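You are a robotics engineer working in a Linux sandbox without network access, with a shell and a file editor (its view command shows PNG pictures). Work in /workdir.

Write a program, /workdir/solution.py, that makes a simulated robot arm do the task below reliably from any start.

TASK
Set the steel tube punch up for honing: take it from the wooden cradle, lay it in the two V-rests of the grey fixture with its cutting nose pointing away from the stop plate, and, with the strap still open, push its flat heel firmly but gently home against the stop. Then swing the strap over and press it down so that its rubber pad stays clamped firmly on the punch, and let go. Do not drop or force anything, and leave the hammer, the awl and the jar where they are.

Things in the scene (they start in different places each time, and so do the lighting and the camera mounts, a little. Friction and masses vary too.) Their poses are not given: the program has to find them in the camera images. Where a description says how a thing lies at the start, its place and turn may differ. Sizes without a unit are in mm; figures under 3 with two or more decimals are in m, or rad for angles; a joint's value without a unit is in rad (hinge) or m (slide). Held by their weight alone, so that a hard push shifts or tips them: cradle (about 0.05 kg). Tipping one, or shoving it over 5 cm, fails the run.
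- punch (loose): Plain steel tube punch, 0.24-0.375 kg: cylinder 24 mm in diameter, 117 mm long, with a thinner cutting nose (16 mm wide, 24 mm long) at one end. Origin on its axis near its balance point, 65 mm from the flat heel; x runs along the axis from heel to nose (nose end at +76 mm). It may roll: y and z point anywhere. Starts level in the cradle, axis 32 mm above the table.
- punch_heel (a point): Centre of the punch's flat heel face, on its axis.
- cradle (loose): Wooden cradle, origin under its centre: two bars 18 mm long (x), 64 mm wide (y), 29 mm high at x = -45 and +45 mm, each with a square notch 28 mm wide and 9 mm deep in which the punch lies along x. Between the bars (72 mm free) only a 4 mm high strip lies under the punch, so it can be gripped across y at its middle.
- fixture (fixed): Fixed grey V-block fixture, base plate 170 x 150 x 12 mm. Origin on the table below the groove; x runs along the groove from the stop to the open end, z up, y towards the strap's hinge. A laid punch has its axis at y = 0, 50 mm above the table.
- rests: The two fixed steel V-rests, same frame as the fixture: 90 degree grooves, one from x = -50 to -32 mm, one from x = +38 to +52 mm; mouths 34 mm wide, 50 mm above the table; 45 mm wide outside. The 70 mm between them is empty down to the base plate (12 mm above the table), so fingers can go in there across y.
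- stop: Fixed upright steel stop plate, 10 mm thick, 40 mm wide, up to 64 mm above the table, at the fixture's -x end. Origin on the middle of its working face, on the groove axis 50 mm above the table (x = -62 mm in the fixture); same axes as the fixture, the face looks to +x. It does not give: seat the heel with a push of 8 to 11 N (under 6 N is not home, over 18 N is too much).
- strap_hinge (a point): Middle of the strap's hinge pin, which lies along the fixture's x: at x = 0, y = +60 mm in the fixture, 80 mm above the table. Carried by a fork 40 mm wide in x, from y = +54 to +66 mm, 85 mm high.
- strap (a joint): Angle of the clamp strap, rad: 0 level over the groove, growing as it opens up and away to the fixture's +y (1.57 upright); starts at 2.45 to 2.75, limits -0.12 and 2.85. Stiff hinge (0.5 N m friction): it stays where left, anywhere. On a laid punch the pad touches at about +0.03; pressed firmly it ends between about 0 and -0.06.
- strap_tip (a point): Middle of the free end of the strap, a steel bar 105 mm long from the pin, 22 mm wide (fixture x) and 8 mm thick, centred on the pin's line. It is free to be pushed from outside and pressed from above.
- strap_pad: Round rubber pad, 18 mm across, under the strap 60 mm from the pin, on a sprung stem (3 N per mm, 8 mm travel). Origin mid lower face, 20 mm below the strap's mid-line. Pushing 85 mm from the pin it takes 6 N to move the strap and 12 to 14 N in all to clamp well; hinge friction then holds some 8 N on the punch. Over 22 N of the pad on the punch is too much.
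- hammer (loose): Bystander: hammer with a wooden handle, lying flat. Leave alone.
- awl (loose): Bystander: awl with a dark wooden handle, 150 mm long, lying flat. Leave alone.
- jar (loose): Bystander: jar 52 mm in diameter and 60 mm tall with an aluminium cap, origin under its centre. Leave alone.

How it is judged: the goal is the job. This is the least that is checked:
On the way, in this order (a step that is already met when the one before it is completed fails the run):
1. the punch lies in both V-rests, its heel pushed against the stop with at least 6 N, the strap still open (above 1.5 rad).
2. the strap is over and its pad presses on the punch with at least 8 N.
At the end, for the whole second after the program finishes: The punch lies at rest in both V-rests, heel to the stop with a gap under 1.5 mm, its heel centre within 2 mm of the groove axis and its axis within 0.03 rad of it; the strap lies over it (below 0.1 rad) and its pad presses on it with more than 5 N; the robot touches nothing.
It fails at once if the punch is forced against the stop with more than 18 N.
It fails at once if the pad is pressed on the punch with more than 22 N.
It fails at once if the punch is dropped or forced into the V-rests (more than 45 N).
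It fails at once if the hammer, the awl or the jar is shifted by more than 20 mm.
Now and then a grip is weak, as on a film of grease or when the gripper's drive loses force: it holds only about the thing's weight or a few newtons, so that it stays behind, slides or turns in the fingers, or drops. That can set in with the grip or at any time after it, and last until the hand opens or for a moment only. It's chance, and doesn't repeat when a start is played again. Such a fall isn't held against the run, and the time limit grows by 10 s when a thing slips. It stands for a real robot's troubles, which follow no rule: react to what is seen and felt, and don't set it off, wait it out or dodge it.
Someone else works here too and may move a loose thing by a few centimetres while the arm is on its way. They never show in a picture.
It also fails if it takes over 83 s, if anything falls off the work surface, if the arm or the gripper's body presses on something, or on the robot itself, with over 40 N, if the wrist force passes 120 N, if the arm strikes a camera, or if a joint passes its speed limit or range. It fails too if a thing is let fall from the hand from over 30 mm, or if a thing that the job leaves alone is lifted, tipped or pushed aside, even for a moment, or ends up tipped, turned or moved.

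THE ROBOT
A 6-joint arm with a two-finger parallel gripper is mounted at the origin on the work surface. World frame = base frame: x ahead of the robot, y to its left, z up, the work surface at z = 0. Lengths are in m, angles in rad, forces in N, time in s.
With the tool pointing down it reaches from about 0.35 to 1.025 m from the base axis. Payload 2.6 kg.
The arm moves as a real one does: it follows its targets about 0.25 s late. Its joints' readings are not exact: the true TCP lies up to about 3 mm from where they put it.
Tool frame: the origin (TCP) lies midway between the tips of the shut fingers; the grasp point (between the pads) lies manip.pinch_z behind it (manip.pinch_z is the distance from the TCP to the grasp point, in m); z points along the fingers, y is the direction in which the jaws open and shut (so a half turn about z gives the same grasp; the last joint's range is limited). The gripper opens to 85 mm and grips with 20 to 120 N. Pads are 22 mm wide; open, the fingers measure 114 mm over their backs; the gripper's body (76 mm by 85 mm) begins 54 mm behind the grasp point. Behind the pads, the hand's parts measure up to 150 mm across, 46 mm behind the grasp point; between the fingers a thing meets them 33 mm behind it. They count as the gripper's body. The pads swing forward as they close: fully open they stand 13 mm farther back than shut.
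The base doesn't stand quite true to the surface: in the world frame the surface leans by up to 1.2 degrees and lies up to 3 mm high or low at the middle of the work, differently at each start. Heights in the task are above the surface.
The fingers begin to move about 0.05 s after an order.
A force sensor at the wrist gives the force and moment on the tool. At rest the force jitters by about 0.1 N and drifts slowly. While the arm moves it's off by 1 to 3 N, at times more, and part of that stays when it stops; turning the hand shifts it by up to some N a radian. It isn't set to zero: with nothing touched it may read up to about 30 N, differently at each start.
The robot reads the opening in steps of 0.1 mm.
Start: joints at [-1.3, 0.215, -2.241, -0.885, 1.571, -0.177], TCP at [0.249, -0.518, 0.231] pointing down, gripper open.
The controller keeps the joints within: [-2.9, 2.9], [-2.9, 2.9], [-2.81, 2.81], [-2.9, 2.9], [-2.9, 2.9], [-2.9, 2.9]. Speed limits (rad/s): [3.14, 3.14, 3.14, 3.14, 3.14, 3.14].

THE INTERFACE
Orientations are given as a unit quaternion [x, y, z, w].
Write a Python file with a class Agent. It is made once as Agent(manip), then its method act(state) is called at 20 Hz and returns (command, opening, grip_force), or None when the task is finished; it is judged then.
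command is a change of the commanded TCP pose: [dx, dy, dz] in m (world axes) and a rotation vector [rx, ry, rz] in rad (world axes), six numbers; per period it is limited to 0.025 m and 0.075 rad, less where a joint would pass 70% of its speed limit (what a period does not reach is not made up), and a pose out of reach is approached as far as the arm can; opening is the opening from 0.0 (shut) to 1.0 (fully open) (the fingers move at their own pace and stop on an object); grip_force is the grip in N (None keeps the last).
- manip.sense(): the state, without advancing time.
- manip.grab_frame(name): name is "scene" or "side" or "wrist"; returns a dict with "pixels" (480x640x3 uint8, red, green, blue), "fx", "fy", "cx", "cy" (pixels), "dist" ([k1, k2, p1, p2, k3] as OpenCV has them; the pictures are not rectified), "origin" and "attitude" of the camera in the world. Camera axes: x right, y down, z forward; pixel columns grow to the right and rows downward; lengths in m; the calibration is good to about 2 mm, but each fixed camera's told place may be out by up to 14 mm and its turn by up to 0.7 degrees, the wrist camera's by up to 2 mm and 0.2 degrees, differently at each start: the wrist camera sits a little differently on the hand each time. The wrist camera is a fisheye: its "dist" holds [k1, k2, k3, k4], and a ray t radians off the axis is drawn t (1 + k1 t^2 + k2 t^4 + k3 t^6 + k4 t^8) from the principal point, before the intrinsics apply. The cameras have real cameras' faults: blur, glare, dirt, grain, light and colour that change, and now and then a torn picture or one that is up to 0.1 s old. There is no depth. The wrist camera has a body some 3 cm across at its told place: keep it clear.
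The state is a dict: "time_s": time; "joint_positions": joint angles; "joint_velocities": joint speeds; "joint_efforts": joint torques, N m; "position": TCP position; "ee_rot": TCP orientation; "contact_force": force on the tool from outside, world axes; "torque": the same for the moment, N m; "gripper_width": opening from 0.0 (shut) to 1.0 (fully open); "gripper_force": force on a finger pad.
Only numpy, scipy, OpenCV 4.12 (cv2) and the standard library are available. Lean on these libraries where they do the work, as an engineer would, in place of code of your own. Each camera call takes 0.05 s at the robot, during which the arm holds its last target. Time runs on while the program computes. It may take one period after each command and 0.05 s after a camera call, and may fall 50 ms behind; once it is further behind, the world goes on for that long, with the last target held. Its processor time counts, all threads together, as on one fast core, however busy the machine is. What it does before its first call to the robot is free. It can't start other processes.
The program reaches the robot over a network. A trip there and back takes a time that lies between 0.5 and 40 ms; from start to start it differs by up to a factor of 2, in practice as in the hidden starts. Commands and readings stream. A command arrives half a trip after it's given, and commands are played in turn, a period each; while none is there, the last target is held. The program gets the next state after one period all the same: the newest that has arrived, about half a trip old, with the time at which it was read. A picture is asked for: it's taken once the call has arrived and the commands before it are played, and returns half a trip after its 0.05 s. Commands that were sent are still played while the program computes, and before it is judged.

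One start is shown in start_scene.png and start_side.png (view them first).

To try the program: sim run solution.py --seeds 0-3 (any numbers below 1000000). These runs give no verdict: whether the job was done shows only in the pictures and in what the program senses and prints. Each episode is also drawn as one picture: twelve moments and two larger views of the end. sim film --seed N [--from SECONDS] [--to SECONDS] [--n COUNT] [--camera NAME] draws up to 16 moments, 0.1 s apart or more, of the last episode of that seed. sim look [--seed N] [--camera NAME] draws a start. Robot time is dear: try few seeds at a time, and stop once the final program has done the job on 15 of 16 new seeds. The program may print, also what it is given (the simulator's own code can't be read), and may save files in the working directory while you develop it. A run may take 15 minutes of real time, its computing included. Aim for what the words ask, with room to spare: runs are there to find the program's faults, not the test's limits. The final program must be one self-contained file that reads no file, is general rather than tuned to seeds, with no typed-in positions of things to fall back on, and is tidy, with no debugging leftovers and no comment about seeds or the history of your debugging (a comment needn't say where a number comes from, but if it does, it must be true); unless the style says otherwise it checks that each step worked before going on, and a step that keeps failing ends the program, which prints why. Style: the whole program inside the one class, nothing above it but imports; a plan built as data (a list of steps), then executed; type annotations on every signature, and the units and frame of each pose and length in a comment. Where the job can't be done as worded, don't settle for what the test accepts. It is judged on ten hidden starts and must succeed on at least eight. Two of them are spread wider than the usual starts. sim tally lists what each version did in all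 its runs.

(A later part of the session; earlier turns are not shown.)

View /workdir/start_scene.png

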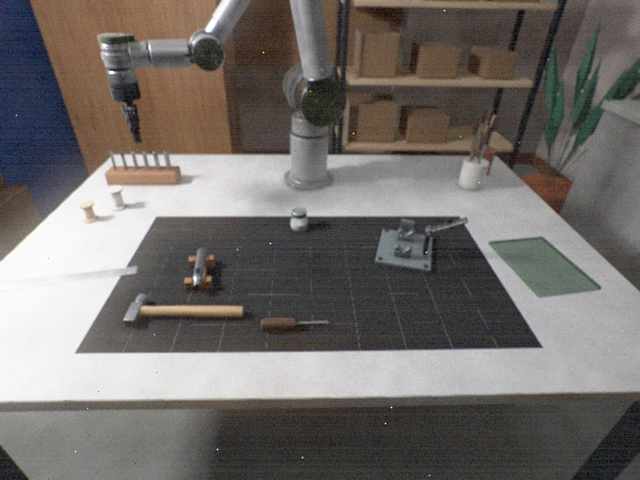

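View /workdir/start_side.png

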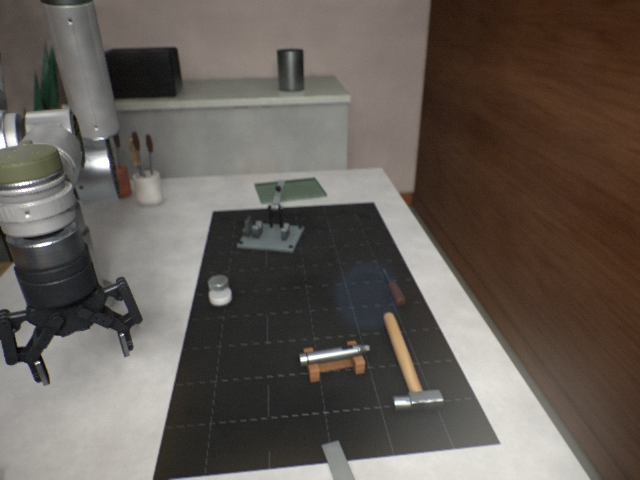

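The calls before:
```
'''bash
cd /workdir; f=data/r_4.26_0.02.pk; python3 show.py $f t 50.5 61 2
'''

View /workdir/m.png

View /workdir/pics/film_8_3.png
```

```text
50.52 swing_ cmd [  0.   163.45  73.25] at [  0.53 163.81  86.99] F [-1.1 -1.6  0. ] w 0.0 g 0
50.62 swing_ cmd [  0.   163.45  73.25] at [  0.33 163.77  79.97] F [-0.5 -1.3  0.5] w 0.0 g 0
50.73 swing_ cmd [  0.   163.45  73.25] at [  0.38 163.84  76.36] F [-1.  -1.7  0. ] w 0.0 g 0
50.83 swing_ cmd [  0.   163.45  73.25] at [  0.67 164.04  75.09] F [-0.5 -1.5  0.2] w 0.0 g 0
50.92 swing_ cmd [  0.   163.45  73.25] at [  0.71 164.07  74.43] F [-0.7 -1.1  0.2] w 0.0 g 0
51.02 swing_ cmd [  0.   163.45  73.25] at [  0.64 164.05  74.05] F [-0.5 -1.4  0.2] w 0.0 g 0
51.12 swing_ cmd [  0.   163.45  73.25] at [  0.56 164.01  73.75] F [-0.6 -1.3  0.5] w 0.0 g 0
51.23 swing_ cmd [  0.   163.45  73.25] at [  0.52 163.99  73.57] F [-0.5 -1.5  0.2] w 0.0 g 0
51.33 swing_ cmd [  0.   162.83  76.85] at [  0.52 163.85  73.5 ] F [ 0. -0. -0.] w 0.0 g 0
51.42 swing_ cmd [  0.   161.48  83.98] at [  0.5  163.87  73.47] F [0.2 0.  0.1] w 0.0 g 0
51.52 swing_ cmd [  0.   159.72  90.98] at [  0.21 163.67  73.3 ] F [0.5 0.2 0. ] w 0.0 g 0
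51.62 swing_ cmd [  0.   157.48  97.83] at [ -1.32 162.97  74.94] F [-0.6  0.1 -1.9] w 0.0 g 0
51.73 swing_ cmd [ -0.   154.77 104.48] at [ -0.86 163.62  82.95] F [0.4 0.5 0.4] w 0.0 g 0
51.83 swing_ cmd [  0.   151.6  110.91] at [ -0.47 161.1   90.6 ] F [ 0.1 -0.1  0.5] w 0.0 g 0
51.92 swing_ cmd [  0.   148.   117.09] at [ -0.92 157.94  97.2 ] F [ 0.9 -0.3  0.2] w 0.0 g 0
52.02 swing_ cmd [  0.   143.97 122.98] at [ -0.27 154.75 104.26] F [-0.6  0.   0.5] w 0.0 g 0
52.12 swing_ cmd [  0.   139.55 128.56] at [ -0.43 152.22 110.09] F [ 2.9  3.9 -5.2] w 0.0 g 2
52.23 swing_ cmd [  0.   134.76 133.79] at [ -0.42 148.59 116.41] F [ 1.3  3.1 -3.8] w 0.0 g 3
52.33 swing_ cmd [  0.   129.61 138.67] at [ -0.41 144.56 122.41] F [-0.4  4.5 -3.1] w 0.0 g 3
52.42 swing_ cmd [  0.   124.14 143.15] at [ -0.46 140.16 128.  ] F [-3.   4.3 -3.8] w 0.0 g 3
52.52 swing_ cmd [  0.   118.38 147.22] at [ -0.48 135.41 133.25] F [-3.   6.2 -2.6] w -0.0 g 3
52.62 swing_ cmd [  0.   112.35 150.87] at [ -0.55 130.33 138.11] F [-2.7  5.5 -3. ] w -0.0 g 3
52.73 swing_ cmd [  0.   106.08 154.07] at [ -0.64 124.91 142.58] F [-3.2  4.9 -2.6] w -0.0 g 3
52.83 swing_ cmd [  0.    99.62 156.8 ] at [ -0.69 119.19 146.69] F [-3.7  5.4 -2.6] w -0.0 g 3
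52.92 swing_ cmd [  0.    93.89 158.83] at [ -0.76 113.25 150.33] F [-4.2  5.  -1. ] w -0.0 g 3
53.02 swing_ cmd [  0.    88.19 160.41] at [ -0.82 107.08 153.52] F [-4.7  5.1 -2.3] w -0.0 g 3
53.12 swing_ cmd [  0.    82.39 161.59] at [ -0.9  101.03 156.15] F [-5.8  4.7 -1.3] w 0.0 g 3
53.23 swing_ cmd [  0.    76.54 162.37] at [ -0.89  95.37 158.24] F [-3.4  5.7 -3. ] w 0.0 g 3
53.33 swing_ cmd [  0.    70.66 162.74] at [ -0.89  89.72 159.92] F [-3.8  6.3 -2. ] w 0.0 g 3
53.42 swing_ cmd [  0.    64.78 162.69] at [ -0.93  83.97 161.16] F [-4.7  5.2 -2.1] w 0.0 g 3
53.52 swing_ cmd [  0.    58.92 162.23] at [ -0.92  78.17 162.04] F [-5.   5.1 -1.6] w 0.0 g 3
53.62 swing_ cmd [  0.    53.12 161.37] at [ -0.95  72.36 162.47] F [-5.6  5.1 -0.9] w 0.0 g 3
53.73 swing_ cmd [  0.   47.4 160.1] at [ -0.95  66.53 162.49] F [-6.   5.3 -0.3] w -0.0 g 3
53.83 swing_ cmd [  0.    41.79 158.43] at [ -0.77  60.64 162.2 ] F [-5.6  5.3 -1. ] w -0.0 g 3
53.92 swing_ cmd [  0.    36.32 156.38] at [ -0.64  54.87 161.5 ] F [-5.7  5.9 -0.8] w -0.0 g 3
54.02 swing_ cmd [  0.    31.01 153.96] at [ -0.49  49.13 160.41] F [-6.2  5.3 -1.4] w -0.0 g 3
54.12 swing_ cmd [  0.    25.9  151.17] at [ -0.35  43.75 159.22] F [-3.   6.7 -2.5] w -0.0 g 3
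54.23 swing_ cmd [  0.    21.   148.03] at [  0.41  38.36 158.89] F [-2.5  6.9 -2.6] w -0.0 g 3
54.33 swing_ cmd [  0.    16.34 144.55] at [  1.17  33.12 158.61] F [-1.4  7.6 -2.2] w 0.0 g 3
54.42 swing_ cmd [  0.    11.95 140.76] at [  1.69  28.   157.11] F [-2.8  7.1 -2. ] w 0.0 g 3
54.52 swing_ cmd [  0.     7.83 136.67] at [  1.77  22.78 154.12] F [-4.4  5.   0.6] w -0.0 g 3
54.62 swing_ cmd [  0.     4.02 132.31] at [  1.83  17.74 150.76] F [-5.1  4.8  2.2] w -0.0 g 3
54.73 swing_ cmd [  0.     0.54 127.69] at [  2.24  13.1  147.33] F [-4.3  5.   2.4] w 0.0 g 3
54.83 swing_ cmd [  0.    -2.61 122.85] at [  2.48   8.68 143.44] F [-5.   3.3  3.3] w 0.0 g 3
54.92 swing_ cmd [  0.    -5.41 117.79] at [  2.72   4.53 139.25] F [-5.1  2.7  4.5] w -0.0 g 3
55.02 swing_ cmd [  0.    -7.84 112.55] at [  2.96   0.69 134.78] F [-6.1  2.3  4.9] w -0.0 g 3
55.12 swing_ cmd [  0.    -9.88 107.16] at [  3.18  -2.79 130.07] F [-5.   2.1  4.5] w -0.0 g 3
55.23 swing_ cmd [  0.   -11.54 101.64] at [  3.37  -5.97 125.07] F [-5.3  0.8  5.3] w -0.0 g 3
55.33 swing_ cmd [  0.   -11.54 101.64] at [  3.57  -8.73 119.91] F [-5.1 -0.   5.8] w -0.0 g 3
55.42 swing_ cmd [  0.   -11.54 101.64] at [  3.61 -11.18 114.67] F [-4.3  0.4  5. ] w 0.0 g 3
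55.52 swing_ cmd [  0.   -11.54 101.64] at [  3.61 -12.7  110.67] F [-3.1 -2.2  5.3] w 0.0 g 3
55.62 swing_ cmd [  0.   -11.54 101.64] at [  3.57 -13.54 108.14] F [-1.4 -3.3  5.9] w 0.0 g 3
55.73 swing_ cmd [  0.   -11.54 101.64] at [  3.54 -13.86 107.03] F [-0.8 -4.1  6. ] w 0.0 g 3
55.83 press_ cmd [  0.93 -11.3  105.95] at [  3.57 -13.96 106.78] F [-1.  -4.1  6.3] w 0.0 g 3
55.92 press_ cmd [  0.   -10.39 105.62] at [  3.54 -13.96 106.69] F [-0.6 -4.3  6.5] w 0.0 g 2
56.02 press_ cmd [  0.   -10.39 105.62] at [  3.35 -13.34 106.6 ] F [ 1.7 -1.4  3.6] w 0.0 g 1
56.12 press_ cmd [  0.   -10.39 105.62] at [  2.84 -12.78 106.25] F [ 3.1 -3.7  5.8] w 0.0 g 3
56.23 press_ cmd [  0.   -10.39 105.62] at [  1.28 -11.36 104.65] F [ 3.6 -2.5  5.4] w 0.0 g 3
56.33 press_ cmd [  0.   -10.39 105.62] at [  0.9  -10.99 104.42] F [ 3.3 -3.4  5.9] w 0.0 g 3
56.42 press_ cmd [  0.   -10.39 105.62] at [  0.78 -10.84 104.32] F [ 3.5 -3.5  5.9] w 0.0 g 3
56.52 press_ cmd [  0.   -10.39 105.62] at [  0.69 -10.75 104.26] F [ 3.6 -3.4  5.6] w 0.0 g 3
56.62 press_ cmd [  0.   -10.46 105.3 ] at [  0.67 -10.72 104.24] F [-0.   0.1  0. ] w 0.0 g 3
56.73 press_ cmd [  0.   -10.66 104.42] at [  0.66 -10.7  104.24] F [ 0.1 -0.  -0.1] w 0.0 g 3
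56.83 press_ cmd [  0.   -10.95 103.11] at [  0.66 -10.72 104.24] F [0.2 0.1 0.1] w 0.0 g 3
56.92 press_ cmd [  0.   -11.32 101.5 ] at [  0.35 -10.6  103.45] F [0.3 0.4 0.1] w 0.0 g 3
57.02 press_ cmd [  0.   -11.72  99.69] at [ -0.44 -10.02 101.9 ] F [ 0.2 -0.2  0.5] w 0.0 g 3
57.12 press_ cmd [  0.   -12.14  97.83] at [-1.39 -9.29 99.89] F [ 0.1 -0.1 -0.1] w 0.0 g 3
57.23 press_ cmd [  0.   -12.54  96.03] at [-1.71 -9.09 98.19] F [-0.7 -0.6  1.2] w 0.0 g 3
57.33 press_ cmd [  0.   -12.9   94.41] at [-1.76 -9.36 96.43] F [-0.9 -0.4  0.4] w 0.0 g 3
57.42 press_ cmd [  0.  -13.2  93.1] at [-1.74 -9.69 94.64] F [-0.7 -0.9  0. ] w 0.0 g 3
57.52 press_ cmd [  0.   -13.39  92.22] at [-1.75 -9.99 92.91] F [-0.3 -1.  -0.1] w 0.0 g 3
57.62 press_ cmd [  0.   -13.47  91.9 ] at [ -1.72 -10.21  91.39] F [-0.2 -0.4 -0.1] w 0.0 g 3
57.73 press_ cmd [  0.   -13.47  91.4 ] at [ -1.73 -10.37  90.16] F [ 0.4 -0.4 -0.1] w 0.0 g 3
57.83 press_ cmd [  0.   -13.47  90.9 ] at [ -1.78 -10.48  89.17] F [ 0.9 -0.5 -0.4] w 0.0 g 3
57.92 press_ cmd [  0.   -13.47  90.4 ] at [ -1.8  -10.52  88.4 ] F [1.8 0.2 0. ] w 0.0 g 3
58.02 press_ cmd [  0.   -13.47  89.9 ] at [ -1.78 -10.59  87.84] F [ 1.2 -0.1 -0.2] w 0.0 g 3
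58.12 press_ cmd [  0.   -13.47  89.4 ] at [ -1.75 -10.63  87.39] F [ 0.7 -0.3  0.9] w 0.0 g 3
58.23 press_ cmd [  0.   -13.47  88.9 ] at [ -1.72 -10.66  86.96] F [ 0.1 -0.1  1.8] w 0.0 g 4
58.33 press_ cmd [  0.   -13.47  88.4 ] at [ -1.69 -10.7   86.54] F [-0.2 -0.4  2.4] w 0.0 g 4
58.42 press_ cmd [  0.   -13.47  87.9 ] at [ -1.66 -10.73  86.09] F [-0.9 -0.4  2.8] w 0.0 g 4
58.52 press_ cmd [  0.   -13.47  87.4 ] at [ -1.63 -10.73  85.68] F [-1.3 -0.5  3.7] w 0.0 g 5
58.62 press_ cmd [  0.   -13.47  86.9 ] at [ -1.6  -10.76  85.25] F [-1.8 -0.9  4.5] w 0.0 g 5
58.73 press_ cmd [  0.   -13.47  86.4 ] at [ -1.58 -10.8   84.81] F [-2.5 -1.   4.8] w 0.0 g 6
58.83 press_ cmd [  0.   -13.47  85.9 ] at [ -1.56 -10.81  84.37] F [-2.9 -0.7  5.8] w 0.0 g 6
58.92 press_ cmd [  0.   -13.47  85.4 ] at [ -1.54 -10.83  83.94] F [-3.7 -0.9  6.6] w 0.0 g 6
59.02 press_ cmd [  0.   -13.47  84.9 ] at [ -1.5  -10.86  83.54] F [-3.7 -1.1  7.1] w 0.0 g 7
59.12 press_ cmd [  0.   -13.47  84.4 ] at [ -1.51 -10.83  83.09] F [-4.4 -1.3  7.9] w 0.0 g 7
59.23 press_ cmd [  0.   -13.47  83.93] at [ -1.46 -10.87  82.67] F [-4.8 -1.4  8.6] w 0.0 g 7
59.33 press_ cmd [  0.   -13.47  83.53] at [ -1.44 -10.89  82.24] F [-5.2 -1.6  9.5] w 0.0 g 8
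59.42 press_ cmd [  0.   -13.47  83.22] at [ -1.43 -10.88  81.83] F [-5.9 -1.4 10.4] w 0.0 g 8
59.52 press_ cmd [  0.   -13.47  82.97] at [ -1.42 -10.88  81.43] F [-6.5 -1.8 10.9] w 0.0 g 9
59.62 press_ cmd [  0.   -13.47  82.81] at [ -1.41 -10.87  81.1 ] F [-6.5 -1.8 11.7] w 0.0 g 9
59.73 press_ cmd [  0.   -13.47  82.71] at [ -1.4  -10.89  80.83] F [-7.1 -1.7 12.4] w 0.0 g 9
59.83 press_ cmd [  0.   -13.47  82.64] at [ -1.38 -10.89  80.64] F [-7.3 -1.8 12.5] w 0.0 g 9
59.92 press_ cmd [  0.   -13.47  82.6 ] at [ -1.36 -10.89  80.51] F [-7.5 -1.6 12.8] w 0.0 g 9
60.02 press_ cmd [  0.   -13.47  82.58] at [ -1.37 -10.88  80.41] F [-7.8 -1.8 13. ] w 0.0 g 10
60.12 inspec cmd [  0.   -13.47  82.84] at [ -1.35 -10.91  80.35] F [-7.8 -1.7 13.2] w 0.0 g 10
60.23 inspec cmd [  0.02 -13.46  84.8 ] at [ -1.36 -10.9   80.31] F [-7.7 -1.8 13.1] w 0.0 g 10
60.33 inspec cmd [  0.04 -13.45  88.23] at [ -1.35 -10.9   80.31] F [-7.7 -1.8 13.1] w 0.0 g 10
60.42 inspec cmd [  0.08 -13.44  92.66] at [ -1.38 -10.88  80.28] F [-7.6 -1.9 13.2] w 0.0 g 10
60.52 inspec cmd [  0.12 -13.43  97.57] at [ -1.55 -10.89  80.44] F [-1.6 -1.   4.8] w 0.0 g 5
60.62 inspec cmd [  0.16 -13.42 102.49] at [ -2.97 -10.22  81.54] F [-0.4  1.4 -3.2] w 0.0 g 2
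60.73 inspec cmd [  0.19 -13.41 106.92] at [-5.41 -9.44 83.8 ] F [-3.5  3.5 -7.2] w 0.0 g 0
60.83 inspec cmd [  0.22 -13.4  110.35] at [-4.72 -9.49 89.95] F [-3.3  3.4 -5.6] w 0.0 g 0
60.92 inspec cmd [  0.24 -13.39 112.31] at [-4.45 -9.37 95.62] F [-3.1  3.3 -5.8] w 0.0 g 0
```

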